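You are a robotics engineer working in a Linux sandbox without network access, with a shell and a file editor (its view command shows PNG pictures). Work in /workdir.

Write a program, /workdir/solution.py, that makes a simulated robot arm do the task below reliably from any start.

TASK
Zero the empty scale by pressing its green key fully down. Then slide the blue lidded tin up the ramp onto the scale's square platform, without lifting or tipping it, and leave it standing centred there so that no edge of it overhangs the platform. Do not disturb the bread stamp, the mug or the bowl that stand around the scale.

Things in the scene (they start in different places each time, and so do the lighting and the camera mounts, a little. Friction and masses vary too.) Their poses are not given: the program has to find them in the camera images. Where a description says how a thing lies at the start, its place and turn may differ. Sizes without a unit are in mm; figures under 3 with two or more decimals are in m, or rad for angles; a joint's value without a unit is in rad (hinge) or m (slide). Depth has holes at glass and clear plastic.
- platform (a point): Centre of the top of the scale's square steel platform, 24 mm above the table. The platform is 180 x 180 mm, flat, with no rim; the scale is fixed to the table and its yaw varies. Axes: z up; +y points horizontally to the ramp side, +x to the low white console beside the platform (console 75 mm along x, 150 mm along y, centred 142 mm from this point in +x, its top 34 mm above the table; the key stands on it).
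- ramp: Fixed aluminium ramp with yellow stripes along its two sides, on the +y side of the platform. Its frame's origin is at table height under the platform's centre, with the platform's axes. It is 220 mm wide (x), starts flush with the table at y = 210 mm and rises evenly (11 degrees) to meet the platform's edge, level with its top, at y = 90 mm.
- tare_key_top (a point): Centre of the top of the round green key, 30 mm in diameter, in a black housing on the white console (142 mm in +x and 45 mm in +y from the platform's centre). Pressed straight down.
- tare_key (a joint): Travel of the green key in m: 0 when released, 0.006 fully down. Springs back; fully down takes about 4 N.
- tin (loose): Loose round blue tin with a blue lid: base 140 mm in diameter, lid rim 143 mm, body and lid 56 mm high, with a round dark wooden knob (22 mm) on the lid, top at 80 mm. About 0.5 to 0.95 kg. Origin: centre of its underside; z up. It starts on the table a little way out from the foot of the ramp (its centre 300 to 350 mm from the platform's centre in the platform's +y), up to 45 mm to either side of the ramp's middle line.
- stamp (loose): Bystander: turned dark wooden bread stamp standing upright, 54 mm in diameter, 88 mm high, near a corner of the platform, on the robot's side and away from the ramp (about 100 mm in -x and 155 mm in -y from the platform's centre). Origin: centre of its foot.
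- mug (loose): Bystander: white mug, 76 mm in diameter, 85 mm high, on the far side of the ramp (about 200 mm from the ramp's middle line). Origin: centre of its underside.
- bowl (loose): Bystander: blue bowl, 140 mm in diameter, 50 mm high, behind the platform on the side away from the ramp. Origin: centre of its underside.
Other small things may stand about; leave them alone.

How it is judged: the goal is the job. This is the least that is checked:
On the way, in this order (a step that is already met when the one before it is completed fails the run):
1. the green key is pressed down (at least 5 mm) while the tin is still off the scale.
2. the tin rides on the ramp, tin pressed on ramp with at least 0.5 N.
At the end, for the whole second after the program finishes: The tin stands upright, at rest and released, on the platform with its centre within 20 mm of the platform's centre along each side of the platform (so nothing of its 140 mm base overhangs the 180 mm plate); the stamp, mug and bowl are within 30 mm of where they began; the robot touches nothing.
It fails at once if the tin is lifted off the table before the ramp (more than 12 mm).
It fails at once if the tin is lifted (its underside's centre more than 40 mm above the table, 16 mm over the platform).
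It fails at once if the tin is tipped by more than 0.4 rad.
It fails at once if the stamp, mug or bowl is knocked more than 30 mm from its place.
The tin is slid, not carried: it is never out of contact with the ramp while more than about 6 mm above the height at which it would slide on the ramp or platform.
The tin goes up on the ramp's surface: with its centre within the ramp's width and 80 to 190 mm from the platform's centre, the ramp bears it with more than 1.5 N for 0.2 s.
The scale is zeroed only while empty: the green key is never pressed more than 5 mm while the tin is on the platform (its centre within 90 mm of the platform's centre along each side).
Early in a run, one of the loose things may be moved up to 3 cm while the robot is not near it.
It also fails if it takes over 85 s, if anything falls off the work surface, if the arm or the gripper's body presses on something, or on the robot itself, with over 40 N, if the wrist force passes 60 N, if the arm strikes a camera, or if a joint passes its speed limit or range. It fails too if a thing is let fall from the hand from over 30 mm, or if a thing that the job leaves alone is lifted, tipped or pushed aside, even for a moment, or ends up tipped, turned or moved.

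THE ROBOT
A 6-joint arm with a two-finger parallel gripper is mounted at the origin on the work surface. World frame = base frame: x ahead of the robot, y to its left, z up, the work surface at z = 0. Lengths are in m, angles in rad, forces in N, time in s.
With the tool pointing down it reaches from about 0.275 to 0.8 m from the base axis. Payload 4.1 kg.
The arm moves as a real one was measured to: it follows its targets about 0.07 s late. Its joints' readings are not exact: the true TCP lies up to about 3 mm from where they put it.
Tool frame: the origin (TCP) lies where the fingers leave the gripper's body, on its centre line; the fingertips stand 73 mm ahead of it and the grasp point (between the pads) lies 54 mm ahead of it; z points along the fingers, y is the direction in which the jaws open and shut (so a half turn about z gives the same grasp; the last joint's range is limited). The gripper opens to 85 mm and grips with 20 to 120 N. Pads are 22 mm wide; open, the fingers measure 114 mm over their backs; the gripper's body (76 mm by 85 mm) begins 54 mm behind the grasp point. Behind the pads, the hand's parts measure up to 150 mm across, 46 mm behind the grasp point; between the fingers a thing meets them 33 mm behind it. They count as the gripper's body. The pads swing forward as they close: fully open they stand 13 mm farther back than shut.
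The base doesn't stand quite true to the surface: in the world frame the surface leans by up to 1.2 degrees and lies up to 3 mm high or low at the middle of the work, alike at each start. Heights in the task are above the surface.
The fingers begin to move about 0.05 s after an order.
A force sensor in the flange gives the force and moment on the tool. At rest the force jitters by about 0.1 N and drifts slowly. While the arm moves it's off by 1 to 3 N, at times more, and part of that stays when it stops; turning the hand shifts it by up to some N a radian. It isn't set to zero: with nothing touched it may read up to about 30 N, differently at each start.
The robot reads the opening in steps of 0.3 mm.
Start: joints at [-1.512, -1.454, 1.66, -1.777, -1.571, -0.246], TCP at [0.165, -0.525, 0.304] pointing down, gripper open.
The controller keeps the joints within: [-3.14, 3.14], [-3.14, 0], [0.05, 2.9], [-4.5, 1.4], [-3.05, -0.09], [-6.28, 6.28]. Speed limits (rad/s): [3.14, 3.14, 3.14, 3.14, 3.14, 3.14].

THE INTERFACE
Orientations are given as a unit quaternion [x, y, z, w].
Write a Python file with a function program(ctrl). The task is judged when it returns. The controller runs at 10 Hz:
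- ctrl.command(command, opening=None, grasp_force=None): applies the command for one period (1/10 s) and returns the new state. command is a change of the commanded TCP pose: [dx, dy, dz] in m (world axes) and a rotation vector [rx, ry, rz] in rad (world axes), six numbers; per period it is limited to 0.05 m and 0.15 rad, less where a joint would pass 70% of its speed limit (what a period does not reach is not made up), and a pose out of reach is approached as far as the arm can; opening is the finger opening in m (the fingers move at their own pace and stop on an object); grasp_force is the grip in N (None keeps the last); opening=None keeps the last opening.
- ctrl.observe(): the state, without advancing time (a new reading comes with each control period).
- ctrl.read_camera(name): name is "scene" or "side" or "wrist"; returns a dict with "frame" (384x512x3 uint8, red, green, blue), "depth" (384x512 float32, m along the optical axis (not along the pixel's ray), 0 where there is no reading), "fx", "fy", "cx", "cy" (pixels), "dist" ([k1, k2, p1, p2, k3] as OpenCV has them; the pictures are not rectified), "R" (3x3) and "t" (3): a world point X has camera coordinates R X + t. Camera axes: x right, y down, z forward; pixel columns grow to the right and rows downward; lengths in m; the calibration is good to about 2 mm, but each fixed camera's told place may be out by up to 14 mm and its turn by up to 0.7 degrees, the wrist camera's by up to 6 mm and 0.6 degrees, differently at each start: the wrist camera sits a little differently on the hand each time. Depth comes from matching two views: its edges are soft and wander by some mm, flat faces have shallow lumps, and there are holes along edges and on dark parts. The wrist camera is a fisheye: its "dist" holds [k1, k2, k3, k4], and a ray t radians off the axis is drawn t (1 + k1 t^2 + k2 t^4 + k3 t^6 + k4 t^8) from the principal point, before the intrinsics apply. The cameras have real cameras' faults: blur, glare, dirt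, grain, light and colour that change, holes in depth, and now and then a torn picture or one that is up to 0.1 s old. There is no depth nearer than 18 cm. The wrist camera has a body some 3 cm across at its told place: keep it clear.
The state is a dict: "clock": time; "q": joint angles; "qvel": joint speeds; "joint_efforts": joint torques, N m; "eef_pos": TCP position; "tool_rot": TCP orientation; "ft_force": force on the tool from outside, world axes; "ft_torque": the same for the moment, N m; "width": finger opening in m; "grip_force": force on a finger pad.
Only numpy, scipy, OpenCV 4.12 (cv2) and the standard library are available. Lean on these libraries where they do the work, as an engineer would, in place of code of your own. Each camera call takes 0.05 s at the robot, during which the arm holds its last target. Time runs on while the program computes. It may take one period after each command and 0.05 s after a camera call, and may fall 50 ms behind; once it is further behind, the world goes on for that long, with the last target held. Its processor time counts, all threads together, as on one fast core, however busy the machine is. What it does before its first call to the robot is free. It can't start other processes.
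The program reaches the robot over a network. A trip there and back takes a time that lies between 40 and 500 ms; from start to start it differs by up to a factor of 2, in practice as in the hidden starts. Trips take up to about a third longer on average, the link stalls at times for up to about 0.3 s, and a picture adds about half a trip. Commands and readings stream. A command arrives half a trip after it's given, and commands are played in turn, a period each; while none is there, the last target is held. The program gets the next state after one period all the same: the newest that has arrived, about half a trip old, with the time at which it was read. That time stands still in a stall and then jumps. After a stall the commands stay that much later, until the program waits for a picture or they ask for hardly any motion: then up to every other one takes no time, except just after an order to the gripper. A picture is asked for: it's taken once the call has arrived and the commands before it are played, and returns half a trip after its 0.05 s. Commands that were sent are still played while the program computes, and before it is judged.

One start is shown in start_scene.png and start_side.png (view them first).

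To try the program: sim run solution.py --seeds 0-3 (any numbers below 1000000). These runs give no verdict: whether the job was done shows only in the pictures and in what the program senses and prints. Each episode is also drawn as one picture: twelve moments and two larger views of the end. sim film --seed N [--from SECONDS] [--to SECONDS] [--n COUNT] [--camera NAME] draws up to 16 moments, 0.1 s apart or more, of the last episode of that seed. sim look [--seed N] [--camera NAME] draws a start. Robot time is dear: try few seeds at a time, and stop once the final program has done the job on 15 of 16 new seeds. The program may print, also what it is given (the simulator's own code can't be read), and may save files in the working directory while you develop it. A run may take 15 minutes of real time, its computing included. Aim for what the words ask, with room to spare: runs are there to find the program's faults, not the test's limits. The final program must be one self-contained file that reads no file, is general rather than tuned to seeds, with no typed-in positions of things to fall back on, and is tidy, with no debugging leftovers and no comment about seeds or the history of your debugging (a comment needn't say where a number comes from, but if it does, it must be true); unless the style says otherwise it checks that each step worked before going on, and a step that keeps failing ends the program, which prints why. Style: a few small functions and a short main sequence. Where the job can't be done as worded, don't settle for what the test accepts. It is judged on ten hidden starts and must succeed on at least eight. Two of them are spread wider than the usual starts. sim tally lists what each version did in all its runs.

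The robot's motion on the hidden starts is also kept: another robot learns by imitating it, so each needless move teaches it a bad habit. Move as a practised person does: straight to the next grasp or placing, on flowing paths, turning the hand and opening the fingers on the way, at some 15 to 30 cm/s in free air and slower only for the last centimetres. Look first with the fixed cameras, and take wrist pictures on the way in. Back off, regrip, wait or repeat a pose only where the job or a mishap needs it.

```bash
cd /workdir; ls -la; sim --help; nproc; python3 -V
```

View /workdir/start_scene.png

View /workdir/start_side.png

```text
total 488
drwxr-xr-x  3 agent agent   4096 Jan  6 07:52 .
drwxr-xr-x 23 root  root    4096 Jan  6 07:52 ..
drwxr-xr-x  2 agent agent   4096 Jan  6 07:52 pics
-rw-r--r--  1 agent agent 251940 Jan  1  1970 start_scene.png
-rw-r--r--  1 agent agent 230006 Jan  1  1970 start_side.png
usage: sim [-h] {run,look,film,tally} ...

positional arguments:
  {run,look,film,tally}

options:
  -h, --help            show this help message and exit
4
Python 3.13.15
```

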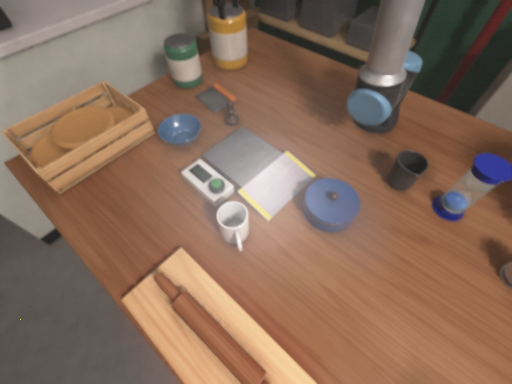

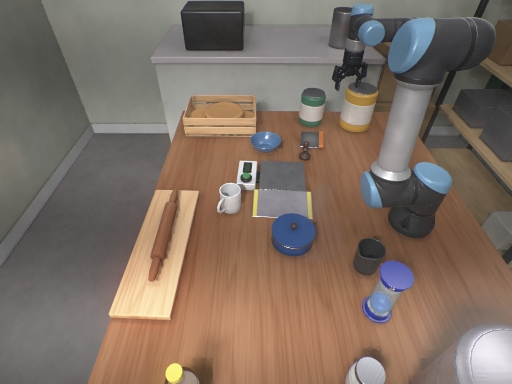

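```bash
cd /workdir; ls pics; for c in run look film tally; do sim $c --help; done; python3 -c "import cv2,scipy,numpy;print(cv2.__version__,scipy.__version__,numpy.__version__)"; pip list 2>/dev/null
```

```text
usage: sim run [-h] [--seeds SEEDS] [--film] program

positional arguments:
  program

options:
  -h, --help     show this help message and exit
  --seeds SEEDS
  --film
usage: sim look [-h] [--seed SEED] [--camera CAMERA]

options:
  -h, --help       show this help message and exit
  --seed SEED
  --camera CAMERA
usage: sim film [-h] [--seed SEED] [--from START] [--to STOP] [--n N]
                [--camera CAMERA]

options:
  -h, --help       show this help message and exit
  --seed SEED
  --from START
  --to STOP
  --n N
  --camera CAMERA
usage: sim tally [-h] [program]

positional arguments:
  program

options:
  -h, --help  show this help message and exit
4.12.0 1.16.1 2.3.5
```

```bash
cd /workdir; mkdir -p data; cat > cap.py <<'E'
import pickle, time, os, glob
def program(ctrl):
    out={'state':ctrl.observe()}
    for n in ('scene','side','wrist','scene','side'):
        c=ctrl.read_camera(n); out.setdefault(n,[]).append(dict(c))
        print(n, ctrl.observe()['clock'])
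    k=len(glob.glob('data/cap*.pkl'))
    name='data/cap_%d.pkl'%int(abs(out['scene'][0]['t'][0])*1e6)
    pickle.dump(out,open(name,'wb'))
    print(name,out['state'])
    for n in ('scene','side','wrist'):
        c=out[n][0]; print(n,{k:v for k,v in c.items() if k not in('frame','depth')}, -c['R'].T@c['t'])
E
time sim run cap.py --seeds 0-5; ls data pics
```

```text
seed 0: ran (2.21 s, 0.14 s of it while the program computed)
  peaks (forces smoothed over 0.04 s; joint_speed as a share of its limit): {'wrist_N': 0.02, 'joint_speed': 0.0}
  printed:
    scene 0.2583
    side 0.425
    wrist 0.5667
    scene 0.7
    side 0.875
    data/cap_446590.pkl {'clock': 0.0, 'q': array([-1.512108, -1.4535  ,  1.660008, -1.777296, -1.5708  , -0.24612 ]), 'qvel': array([ 1.47976369e-04, -3.02948237e-04, -3.52033760e-04, -6.55317983e-04,
           -4.70108363e-04, -9.62843795e-06]), 'joint_efforts': array([-1.77238235e-01, -2.81913222e+01, -2.26469270e+01, -2.52605844e+00,
           -2.40528612e-02,  8.56752465e-03]), 'eef_pos': array([ 0.16505531, -0.52462814,  0.30390186]), 'tool_rot': array([ 8.06259990e-01, -5.91561348e-01, -4.07005913e-06, -2.03509359e-06]), 'ft_force': array([  4.33094614,   8.17829488, -13.68934381]), 'ft_torque': array([ 0.27495621, -0.01800292,  0.07715056]), 'grip_force': 0.0, 'width': 0.085347}
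    scene {'fx': 265.7422222222222, 'fy': 265.7422222222222, 'cx': 255.5, 'cy': 191.5, 'dist': array([ 0.001 , -0.0002,  0.    ,  0.    ,  0.    ]), 'R': array([[-0.71140328,  0.70277346,  0.00385151],
           [ 0.58973779,  0.59994245, -0.54062778],
           [-0.38224954, -0.382333  , -0.8412531 ]]), 't': array([ 0.4465908 , -0.23222571,  0.92883607])} [0.8097056  0.18059458 0.6541185 ]
    side {'fx': 313.048, 'fy': 312.59200000000004, 'cx': 253.23600000000002, 'cy': 189.60399999999998, 'dist': array([-0.05383,  0.0624 ,  0.00013,  0.00065, -0.02057]), 'R': array([[-0.99928659, -0.03594353,  0.01159237],
           [-0.03277685,  0.6729088 , -0.73899893],
           [ 0.01876162, -0.73885168, -0.67360685]]), 't': array([0.55187427, 0.12623182, 1.09533858])} [0.53506771 0.74418656 0.82471522]
    wrist {'fx': 122.0, 'fy': 121.75999999999999, 'cx': 256.3, 'cy': 189.62, 'dist': array([ 0.1013, -0.0175,  0.    ,  0.    ]), 'R': array([[-9.53846907e-01, -3.00292854e-01, -5.28423415e-04],
           [-2.88130634e-01,  9.14716395e-01,  2.83327821e-01],
           [-8.45979626e-02,  2.70403621e-01, -9.59022975e-01]]), 't': array([0.01785364, 0.49109235, 0.53484249])} [ 0.20377497 -0.58847225  0.37379555]
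seed 1: ran (2.25 s)
  peaks (forces smoothed over 0.04 s; joint_speed as a share of its limit): {'wrist_N': 0.02, 'joint_speed': 0.0}
  printed:
    scene 0.1333
    side 0.3167
    wrist 0.5167
    scene 0.725
    side 0.8917
    data/cap_423751.pkl {'clock': 0.0, 'q': array([-1.512096, -1.4535  ,  1.659996, -1.777308, -1.5708  , -0.246096]), 'qvel': array([-3.15347306e-04,  2.36626401e-05, -2.53214808e-04, -4.04353226e-04,
            8.19176799e-04,  5.74979639e-04]), 'joint_efforts': array([-1.72588833e-01, -2.82194372e+01, -2.26363155e+01, -2.52287439e+00,
           -3.60543606e-04,  1.99572878e-02]), 'eef_pos': array([ 0.16506194, -0.52463193,  0.30390886]), 'tool_rot': array([ 8.06256441e-01, -5.91566186e-01,  3.58407582e-06,  7.20693062e-06]), 'ft_force': array([ 1.17760717, -7.90054887, -3.53278688]), 'ft_torque': array([0.0266683 , 0.00024622, 0.02165303]), 'grip_force': 0.0, 'width': 0.085347}
    scene {'fx': 265.7422222222222, 'fy': 265.7422222222222, 'cx': 255.5, 'cy': 191.5, 'dist': array([ 0.001 , -0.0002,  0.    ,  0.    ,  0.    ]), 'R': array([[-0.66478145,  0.74703355, -0.00254769],
           [ 0.62983867,  0.55864991, -0.53964204],
           [-0.40170744, -0.36034865, -0.84189072]]), 't': array([ 0.4237512 , -0.27611876,  0.89814869])} [0.81640522 0.16134403 0.60821734]
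    side {'fx': 313.048, 'fy': 312.59200000000004, 'cx': 253.23600000000002, 'cy': 189.60399999999998, 'dist': array([-0.05383,  0.0624 ,  0.00013,  0.00065, -0.02057]), 'R': array([[-9.99738885e-01,  3.33503073e-04, -2.28484311e-02],
           [ 1.70647822e-02,  6.75886203e-01, -7.36808410e-01],
           [ 1.51972115e-02, -7.37005922e-01, -6.75715410e-01]]), 't': array([0.55351017, 0.09767744, 1.11796288])} [0.53470888 0.75774183 0.84004114]
    wrist {'fx': 122.0, 'fy': 121.75999999999999, 'cx': 256.3, 'cy': 189.62, 'dist': array([ 0.1013, -0.0175,  0.    ,  0.    ]), 'R': array([[-9.53846917e-01, -3.00292824e-01, -5.28488337e-04],
           [-2.88130616e-01,  9.14716376e-01,  2.83327901e-01],
           [-8.45979187e-02,  2.70403719e-01, -9.59022951e-01]]), 't': array([0.0178542 , 0.49109136, 0.53484637])} [ 0.20377551 -0.58847227  0.37379949]
seed 2: ran (2.23 s, 0.13 s of it while the program computed)
  peaks (forces smoothed over 0.04 s; joint_speed as a share of its limit): {'wrist_N': 0.02, 'joint_speed': 0.0}
  printed:
    scene 0.3583
    side 0.4917
    wrist 0.625
    scene 0.7667
    side 0.9083
    data/cap_463182.pkl {'clock': 0.0, 'q': array([-1.512084, -1.4535  ,  1.660008, -1.777296, -1.5708  , -0.246096]), 'qvel': array([-0.0003989 , -0.00039465,  0.00074499, -0.00013473,  0.00049453,
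           -0.00050229]), 'joint_efforts': array([-1.77161213e-01, -2.82383363e+01, -2.26477649e+01, -2.52648585e+00,
           -2.21074041e-02, -1.54527616e-02]), 'eef_pos': array([ 0.1650679 , -0.52462418,  0.30390186]), 'tool_rot': array([ 8.06259990e-01, -5.91561348e-01, -4.07010797e-06, -2.03499591e-06]), 'ft_force': array([ -0.325117  ,  -2.92514228, -11.77548654]), 'ft_torque': array([ 0.06005135, -0.17783142,  0.04377717]), 'grip_force': 0.0, 'width': 0.085347}
    scene {'fx': 265.7422222222222, 'fy': 265.7422222222222, 'cx': 255.5, 'cy': 191.5, 'dist': array([ 0.001 , -0.0002,  0.    ,  0.    ,  0.    ]), 'R': array([[-0.71037225,  0.70357794, -0.018691  ],
           [ 0.59016448,  0.58097316, -0.56051412],
           [-0.3835064 , -0.40920444, -0.82793391]]), 't': array([ 0.46318288, -0.24577679,  0.91936786])} [0.82666446 0.19311388 0.63207182]
    side {'fx': 313.048, 'fy': 312.59200000000004, 'cx': 253.23600000000002, 'cy': 189.60399999999998, 'dist': array([-0.05383,  0.0624 ,  0.00013,  0.00065, -0.02057]), 'R': array([[-0.99889567, -0.04545088, -0.01190188],
           [-0.02223771,  0.68051567, -0.732396  ],
           [ 0.04138746, -0.73132253, -0.68077488]]), 't': array([0.57750269, 0.12228568, 1.12625845])} [0.53297131 0.76668886 0.86316338]
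    wrist {'fx': 122.0, 'fy': 121.75999999999999, 'cx': 256.3, 'cy': 189.62, 'dist': array([ 0.1013, -0.0175,  0.    ,  0.    ]), 'R': array([[-9.53846934e-01, -3.00292769e-01, -5.28487564e-04],
           [-2.88130581e-01,  9.14716454e-01,  2.83327683e-01],
           [-8.45978382e-02,  2.70403515e-01, -9.59023016e-01]]), 't': array([0.01785951, 0.49108648, 0.53484742])} [ 0.20377921 -0.58846642  0.37380203]
seed 3: ran (1.97 s)
  peaks (forces smoothed over 0.04 s; joint_speed as a share of its limit): {'wrist_N': 0.01, 'joint_speed': 0.0}
  printed:
    scene 0.1083
    side 0.2417
    wrist 0.3667
    scene 0.5083
    side 0.6417
    data/cap_460086.pkl {'clock': 0.0, 'q': array([-1.512096, -1.4535  ,  1.659996, -1.777296, -1.570788, -0.246096]), 'qvel': array([-5.09238675e-04,  2.40315696e-04,  3.92249264e-04, -1.35800499e-06,
           -4.38063765e-05, -3.44945402e-04]), 'joint_efforts': array([-1.95106012e-01, -2.82700888e+01, -2.26525951e+01, -2.50243197e+00,
           -1.19899664e-02, -3.08326102e-03]), 'eef_pos': array([ 0.16506421, -0.52462939,  0.30390766]), 'tool_rot': array([ 8.06256441e-01, -5.91566186e-01,  4.37796551e-06, -1.24113064e-06]), 'ft_force': array([3.89180192, 0.06077107, 0.51270959]), 'ft_torque': array([-0.01025063, -0.04913994,  0.03711257]), 'grip_force': 0.0, 'width': 0.085347}
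    scene {'fx': 265.7422222222222, 'fy': 265.7422222222222, 'cx': 255.5, 'cy': 191.5, 'dist': array([ 0.001 , -0.0002,  0.    ,  0.    ,  0.    ]), 'R': array([[-0.69718712,  0.71667461, -0.01753911],
           [ 0.60481734,  0.57488456, -0.55109321],
           [-0.38487155, -0.39482305, -0.83425934]]), 't': array([ 0.46008667, -0.2548689 ,  0.9186375 ])} [0.82847307 0.17948701 0.63399491]
    side {'fx': 313.048, 'fy': 312.59200000000004, 'cx': 253.23600000000002, 'cy': 189.60399999999998, 'dist': array([-0.05383,  0.0624 ,  0.00013,  0.00065, -0.02057]), 'R': array([[-0.99955846, -0.02934716, -0.00465141],
           [-0.01537375,  0.64475496, -0.76423471],
           [ 0.02542713, -0.76382576, -0.64492145]]), 't': array([0.5407874 , 0.14120241, 1.11399295])} [0.51439378 0.77572613 0.82886515]
    wrist {'fx': 122.0, 'fy': 121.75999999999999, 'cx': 256.3, 'cy': 189.62, 'dist': array([ 0.1013, -0.0175,  0.    ,  0.    ]), 'R': array([[-9.53846890e-01, -3.00292908e-01, -5.28555885e-04],
           [-2.88130721e-01,  9.14716367e-01,  2.83327825e-01],
           [-8.45978578e-02,  2.70403658e-01, -9.59022974e-01]]), 't': array([0.01785569, 0.49109025, 0.53484477])} [ 0.2037765  -0.58847033  0.37379833]
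seed 4: ran (2.35 s, 0.06 s of it while the program computed)
  peaks (forces smoothed over 0.04 s; joint_speed as a share of its limit): {'wrist_N': 0.02, 'joint_speed': 0.0}
  printed:
    scene 0.15
    side 0.3583
    wrist 0.5583
    scene 0.75
    side 0.9417
    data/cap_408672.pkl {'clock': 0.0, 'q': array([-1.512096, -1.4535  ,  1.660008, -1.777296, -1.5708  , -0.246096]), 'qvel': array([-2.60291490e-04,  6.42108291e-05,  1.28352226e-04, -6.75536843e-04,
           -2.20686975e-04,  1.49747153e-04]), 'joint_efforts': array([-1.80900319e-01, -2.82549716e+01, -2.26526912e+01, -2.51798345e+00,
           -4.12817143e-02, -1.17412045e-02]), 'eef_pos': array([ 0.1650616 , -0.52462616,  0.30390186]), 'tool_rot': array([ 8.06256441e-01, -5.91566186e-01, -4.07009576e-06, -2.03502033e-06]), 'ft_force': array([-9.77248408, -0.88686849, -2.9160705 ]), 'ft_torque': array([-0.04628466,  0.26743943,  0.08775313]), 'grip_force': 0.0, 'width': 0.085347}
    scene {'fx': 265.7422222222222, 'fy': 265.7422222222222, 'cx': 255.5, 'cy': 191.5, 'dist': array([ 0.001 , -0.0002,  0.    ,  0.    ,  0.    ]), 'R': array([[-0.66886194,  0.74330512, -0.01100933],
           [ 0.61231493,  0.54247193, -0.57514749],
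           [-0.42153782, -0.39143544, -0.81797565]]), 't': array([ 0.40867272, -0.24660385,  0.9507627 ])} [0.82512728 0.20216935 0.64036637]
    side {'fx': 313.048, 'fy': 312.59200000000004, 'cx': 253.23600000000002, 'cy': 189.60399999999998, 'dist': array([-0.05383,  0.0624 ,  0.00013,  0.00065, -0.02057]), 'R': array([[-9.99839367e-01,  1.79187956e-02, -3.96487306e-04],
           [ 1.25719633e-02,  6.85384920e-01, -7.28072425e-01],
           [-1.27744346e-02, -7.27960457e-01, -6.85500099e-01]]), 't': array([0.53703574, 0.11674634, 1.12305516])} [0.54982813 0.72790053 0.85506715]
    wrist {'fx': 122.0, 'fy': 121.75999999999999, 'cx': 256.3, 'cy': 189.62, 'dist': array([ 0.1013, -0.0175,  0.    ,  0.    ]), 'R': array([[-9.53846932e-01, -3.00292776e-01, -5.28497477e-04],
           [-2.88130570e-01,  9.14716383e-01,  2.83327927e-01],
           [-8.45979044e-02,  2.70403750e-01, -9.59022944e-01]]), 't': array([0.01785256, 0.49109279, 0.53484723])} [ 0.20377441 -0.58847433  0.3737999 ]
seed 5: ran (2.38 s)
  peaks (forces smoothed over 0.04 s; joint_speed as a share of its limit): {'wrist_N': 0.02, 'joint_speed': 0.0}
  printed:
    scene 0.1167
    side 0.5
    wrist 0.675
    scene 0.8667
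    side 1.0333
    data/cap_484843.pkl {'clock': 0.0, 'q': array([-1.512096, -1.4535  ,  1.659996, -1.777308, -1.5708  , -0.246108]), 'qvel': array([-5.00499213e-06,  6.12661571e-04, -7.71936003e-06, -9.74470088e-04,
            2.95048614e-04, -2.01628887e-05]), 'joint_efforts': array([-1.78779567e-01, -2.82942672e+01, -2.26741660e+01, -2.50810144e+00,
           -4.70361751e-02,  9.97318434e-03]), 'eef_pos': array([ 0.16506194, -0.52463193,  0.30390886]), 'tool_rot': array([ 8.06259990e-01, -5.91561348e-01,  3.58403258e-06,  7.20695213e-06]), 'ft_force': array([ 1.8108161 , -9.59724431, -1.89848309]), 'ft_torque': array([-0.6607607 , -0.06786984, -0.29643514]), 'grip_force': 0.0, 'width': 0.085347}
    scene {'fx': 265.7422222222222, 'fy': 265.7422222222222, 'cx': 255.5, 'cy': 191.5, 'dist': array([ 0.001 , -0.0002,  0.    ,  0.    ,  0.    ]), 'R': array([[-0.73689882,  0.67599402,  0.00349596],
           [ 0.56422767,  0.6178946 , -0.54758872],
           [-0.37232683, -0.40154496, -0.83674033]]), 't': array([ 0.48484341, -0.22111201,  0.90776496])} [0.8200233  0.17338112 0.63679011]
    side {'fx': 313.048, 'fy': 312.59200000000004, 'cx': 253.23600000000002, 'cy': 189.60399999999998, 'dist': array([-0.05383,  0.0624 ,  0.00013,  0.00065, -0.02057]), 'R': array([[-0.99939851, -0.01469965, -0.03140907],
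           [ 0.01350523,  0.66923623, -0.74292697],
           [ 0.03194086, -0.74290429, -0.66863517]]), 't': array([0.55069742, 0.11996592, 1.11168298])} [0.51323791 0.75368358 0.84973316]
    wrist {'fx': 122.0, 'fy': 121.75999999999999, 'cx': 256.3, 'cy': 189.62, 'dist': array([ 0.1013, -0.0175,  0.    ,  0.    ]), 'R': array([[-9.53846925e-01, -3.00292799e-01, -5.28585701e-04],
           [-2.88130618e-01,  9.14716376e-01,  2.83327898e-01],
           [-8.45978215e-02,  2.70403746e-01, -9.59022952e-01]]), 't': array([0.0178594 , 0.49108674, 0.5348451 ])} [ 0.20377899 -0.58846615  0.3737996 ]
6 run
data:
cap_408672.pkl
cap_423751.pkl
cap_446590.pkl
cap_460086.pkl
cap_463182.pkl
cap_484843.pkl

pics:

real	0m32.236s
user	0m0.032s
sys	0m0.015s
```

```bash
cd /workdir; cat > viz.py <<'E'
import pickle,glob,cv2,numpy as np
def cloud(c):
    K=np.array([[c['fx'],0,c['cx']],[0,c['fy'],c['cy']],[0,0,1]])
    u,v=np.meshgrid(np.arange(512.),np.arange(384.))
    p=np.stack([u,v],-1).reshape(-1,1,2)
    n=(cv2.fisheye.undistortPoints(p,K,c['dist']) if len(c['dist'])==4 else cv2.undistortPoints(p,K,c['dist'])).reshape(384,512,2)
    X=np.dstack([n,np.ones((384,512))])*c['depth'][...,None]
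    return (X-c['t'])@c['R']
def ortho(c,z,x0=.25,x1=.85,y0=-.4,y1=.4,res=.002):
    K=np.array([[c['fx'],0,c['cx']],[0,c['fy'],c['cy']],[0,0,1]])
    X,Y=np.meshgrid(np.arange(x0,x1,res),np.arange(y1,y0,-res))
    P=np.dstack([X,Y,np.full_like(X,z)]).reshape(-1,1,3)
    f=cv2.fisheye.projectPoints if len(c['dist'])==4 else cv2.projectPoints
    uv=f(P,cv2.Rodrigues(c['R'])[0],c['t'],K,c['dist'])[0].reshape(*X.shape,2).astype('f4')
    return cv2.remap(c['frame'],uv,None,cv2.INTER_CUBIC)
if __name__=='__main__':
    fs=sorted(glob.glob('data/cap*.pkl'))
    rows=[];r2=[]
    for f in fs:
        d=pickle.load(open(f,'rb'))
        rows.append(np.hstack([ortho(d[n][0],.024) for n in('scene','side')]))
        hs=[]
        for n in ('scene','side'):
            c=d[n][0];P=cloud(c);h=cv2.applyColorMap(np.clip((P[...,2]+.02)/.12*255,0,255).astype('u1'),cv2.COLORMAP_TURBO);h[c['depth']==0]=0
            hs+= [c['frame'][...,::-1],h]
        r2.append(np.hstack(hs))
    cv2.imwrite('o.png',np.vstack([np.hstack(rows[:3]),np.hstack(rows[3:])])[...,::-1])
    cv2.imwrite('h.png',np.vstack(r2[:4]))
    cv2.imwrite('w.png',d['wrist'][0]['frame'][...,::-1])
E
python3 viz.py
```

View /workdir/o.png

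View /workdir/h.png

View /workdir/w.png

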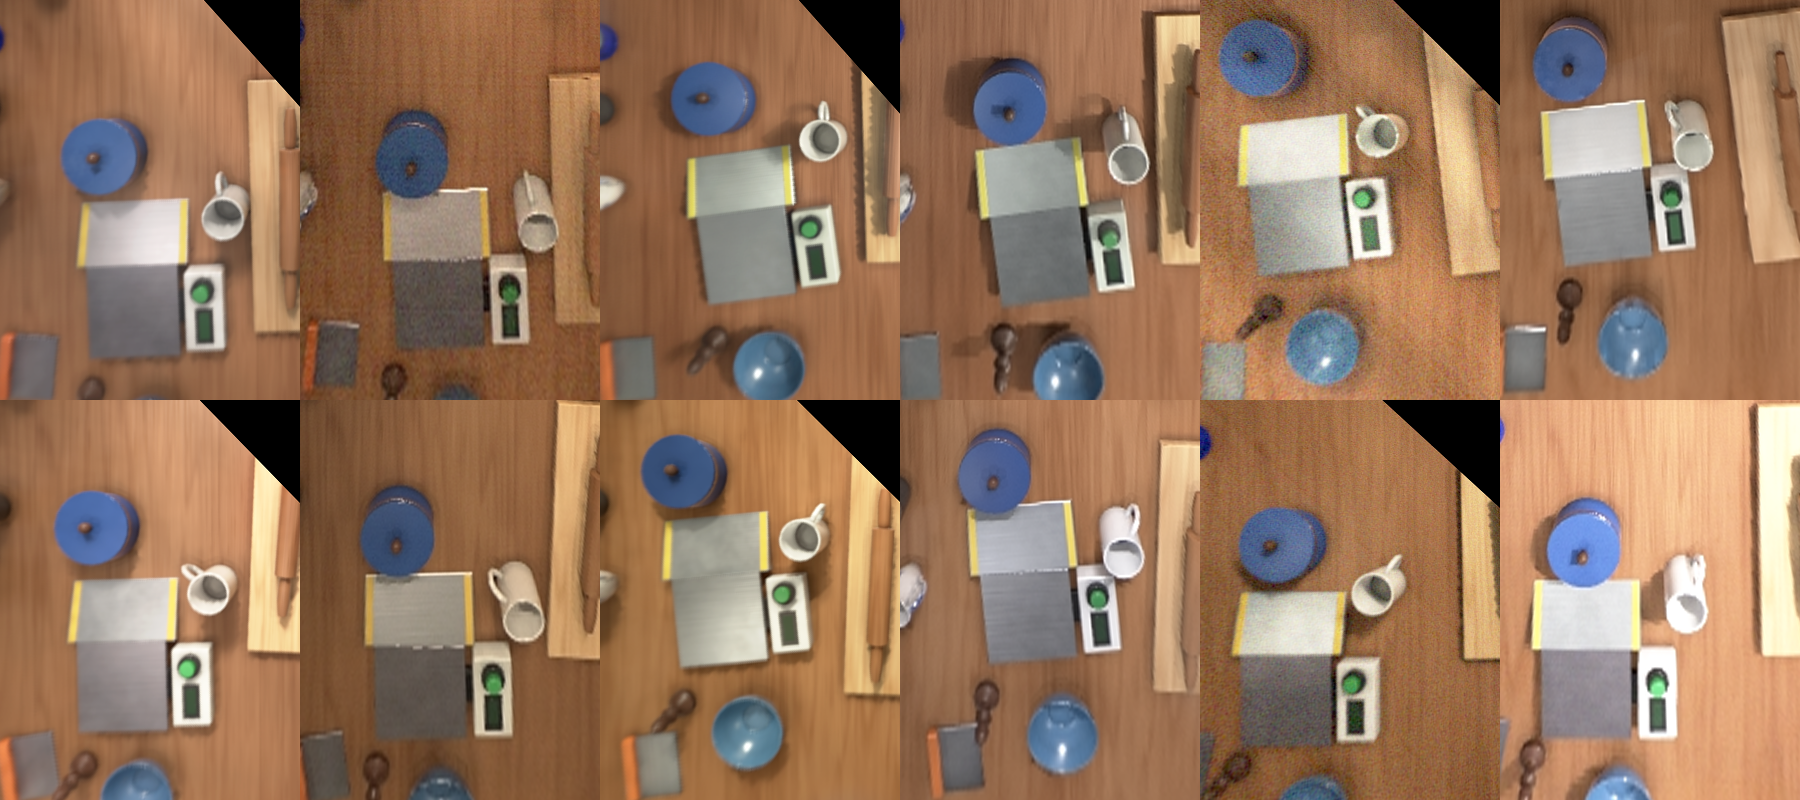

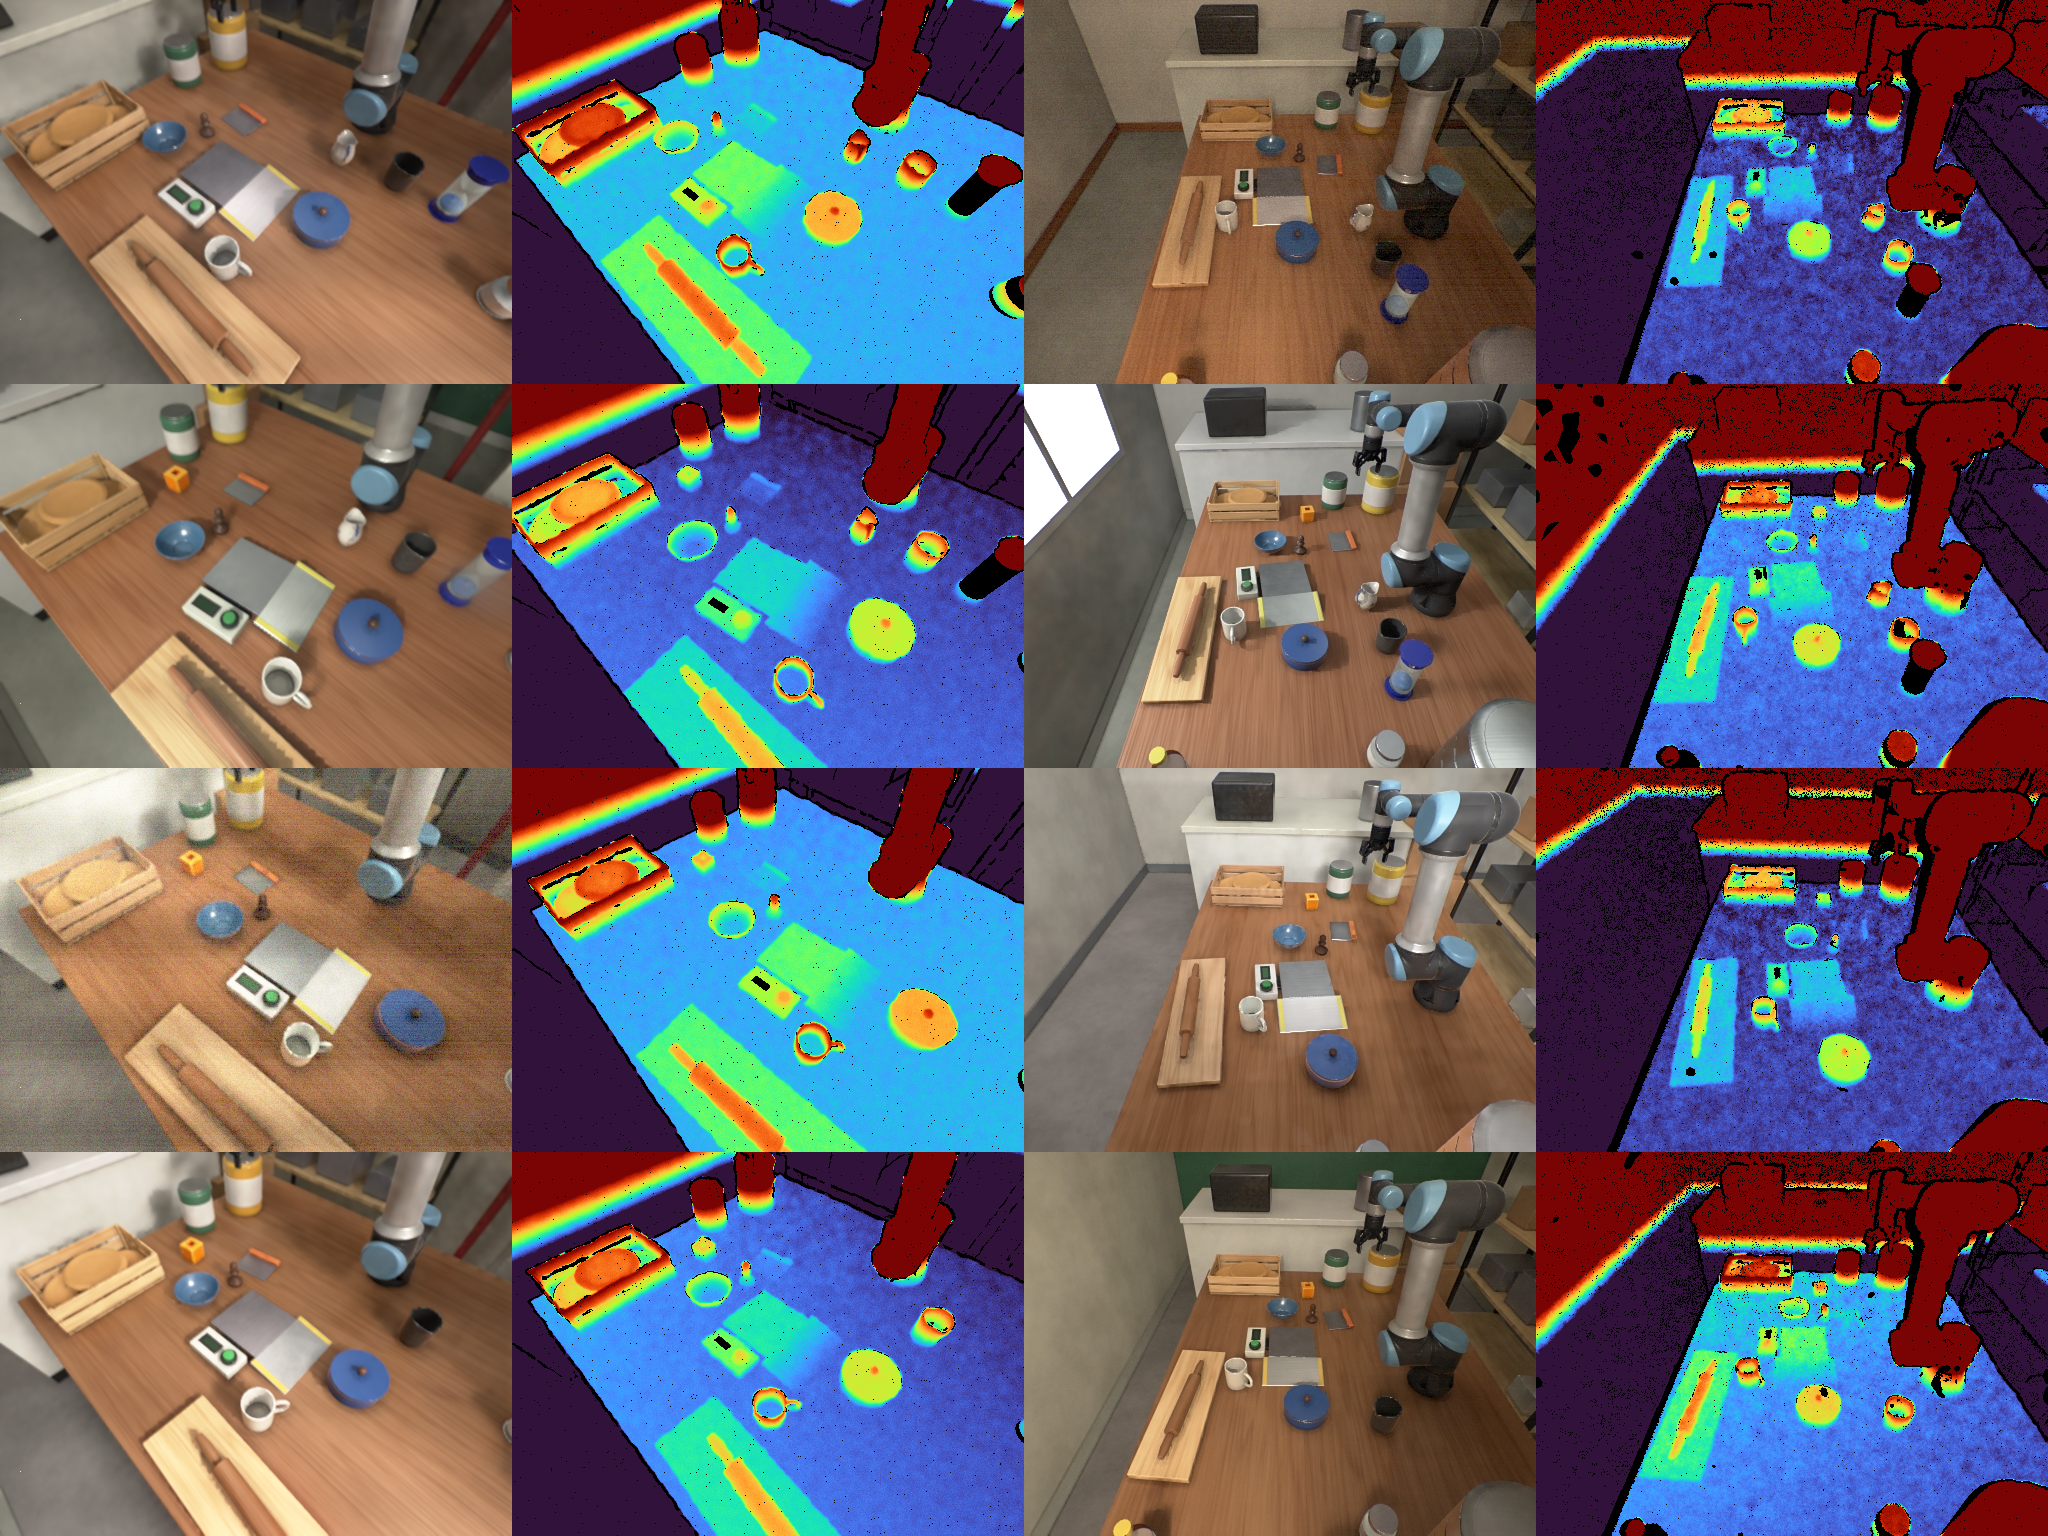

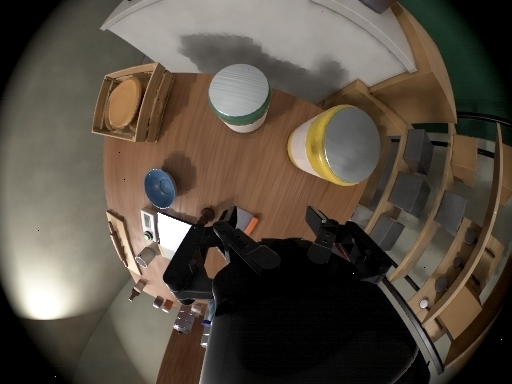

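```bash
cd /workdir; cat > v2.py <<'E'
from viz import *
def plane(P,ok):
    m=ok&(abs(P[...,2])<.04)&(P[...,0]>.15)&(P[...,0]<.85)&(abs(P[...,1])<.5)
    Q=P[m];A=np.c_[Q[:,:2]-[.5,0],np.ones(len(Q))];w=np.array([0,0,np.median(Q[:,2])])
    for t in(.015,.008,.005,.004,.004):
        k=abs(Q[:,2]-A@w)<t;w=np.linalg.lstsq(A[k],Q[k,2],rcond=None)[0]
    return w
ims=[]
for f in sorted(glob.glob('data/cap*.pkl')):
    d=pickle.load(open(f,'rb'));G=np.full((375,250),-1.)
    for n in('scene','side'):
        c=d[n][0];P=cloud(c);ok=c['depth']>0;w=plane(P,ok)
        h=P[...,2]-((P[...,:2]-[.5,0])@w[:2]+w[2])
        hsv=cv2.cvtColor(cv2.GaussianBlur(c['frame'],(3,3),0),cv2.COLOR_RGB2HSV)
        g=ok&(hsv[...,0]>45)&(hsv[...,0]<85)&(hsv[...,1]>80)&(hsv[...,2]>90)&(h>.03)&(h<.07)&(P[...,0]>.5)&(P[...,0]<.85)&(abs(P[...,1])<.3)
        print(f,n,np.degrees(w[:2]).round(2),(w[2]*1e3).round(1),g.sum(),np.median(P[g],0).round(4),np.percentile(h[g],[50,80]).round(4))
        i=((.75-P[...,1])/.004).astype(int);j=(P[...,0]/.004).astype(int);k=ok&(i>=0)&(i<375)&(j>=0)&(j<250)
        np.maximum.at(G,(i[k],j[k]),h[k])
    im=cv2.applyColorMap(np.clip(G/.3*255+10,0,255).astype('u1'),cv2.COLORMAP_TURBO);im[G==-1]=0
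    ims.append(cv2.resize(im,None,fx=2,fy=2,interpolation=0))
cv2.imwrite('h.png',np.vstack([np.hstack(ims[:3]),np.hstack(ims[3:])]))
E
python3 v2.py
```

View /workdir/h.png

```text
data/cap_408672.pkl scene [ 0.19 -0.19] 8.1 87 [ 0.6636 -0.1603  0.0641] [0.055  0.0564]
data/cap_408672.pkl side [0.22 0.05] -12.4 29 [ 0.6666 -0.1694  0.0413] [0.0532 0.0553]
data/cap_423751.pkl scene [0.67 0.14] -8.2 140 [ 0.6742 -0.0485  0.0476] [0.0538 0.0554]
data/cap_423751.pkl side [ 0.22 -0.37] -2.4 20 [ 0.662  -0.0491  0.0523] [0.0538 0.0562]
data/cap_446590.pkl scene [0.1  0.26] 7.3 113 [0.5897 0.0133 0.0621] [0.0545 0.0557]
data/cap_446590.pkl side [-0.02  0.09] -11.9 42 [0.5901 0.0191 0.0408] [0.0527 0.0542]
data/cap_460086.pkl scene [ 0.68 -0.46] -4.3 116 [ 0.6346 -0.1207  0.0523] [0.0542 0.056 ]
data/cap_460086.pkl side [ 0.71 -0.91] 3.7 40 [ 0.6315 -0.1255  0.0602] [0.0529 0.0565]
data/cap_463182.pkl scene [0.57 0.41] -8.3 136 [0.6217 0.0197 0.0469] [0.0538 0.0556]
data/cap_463182.pkl side [1.08 0.04] -10.0 45 [0.6412 0.0239 0.0447] [0.052 0.055]
data/cap_484843.pkl scene [ 0.27 -0.51] 4.3 94 [ 0.5682 -0.1478  0.0602] [0.0543 0.0554]
data/cap_484843.pkl side [0.67 0.1 ] -4.8 39 [ 0.5638 -0.1478  0.043 ] [0.0473 0.0505]
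```

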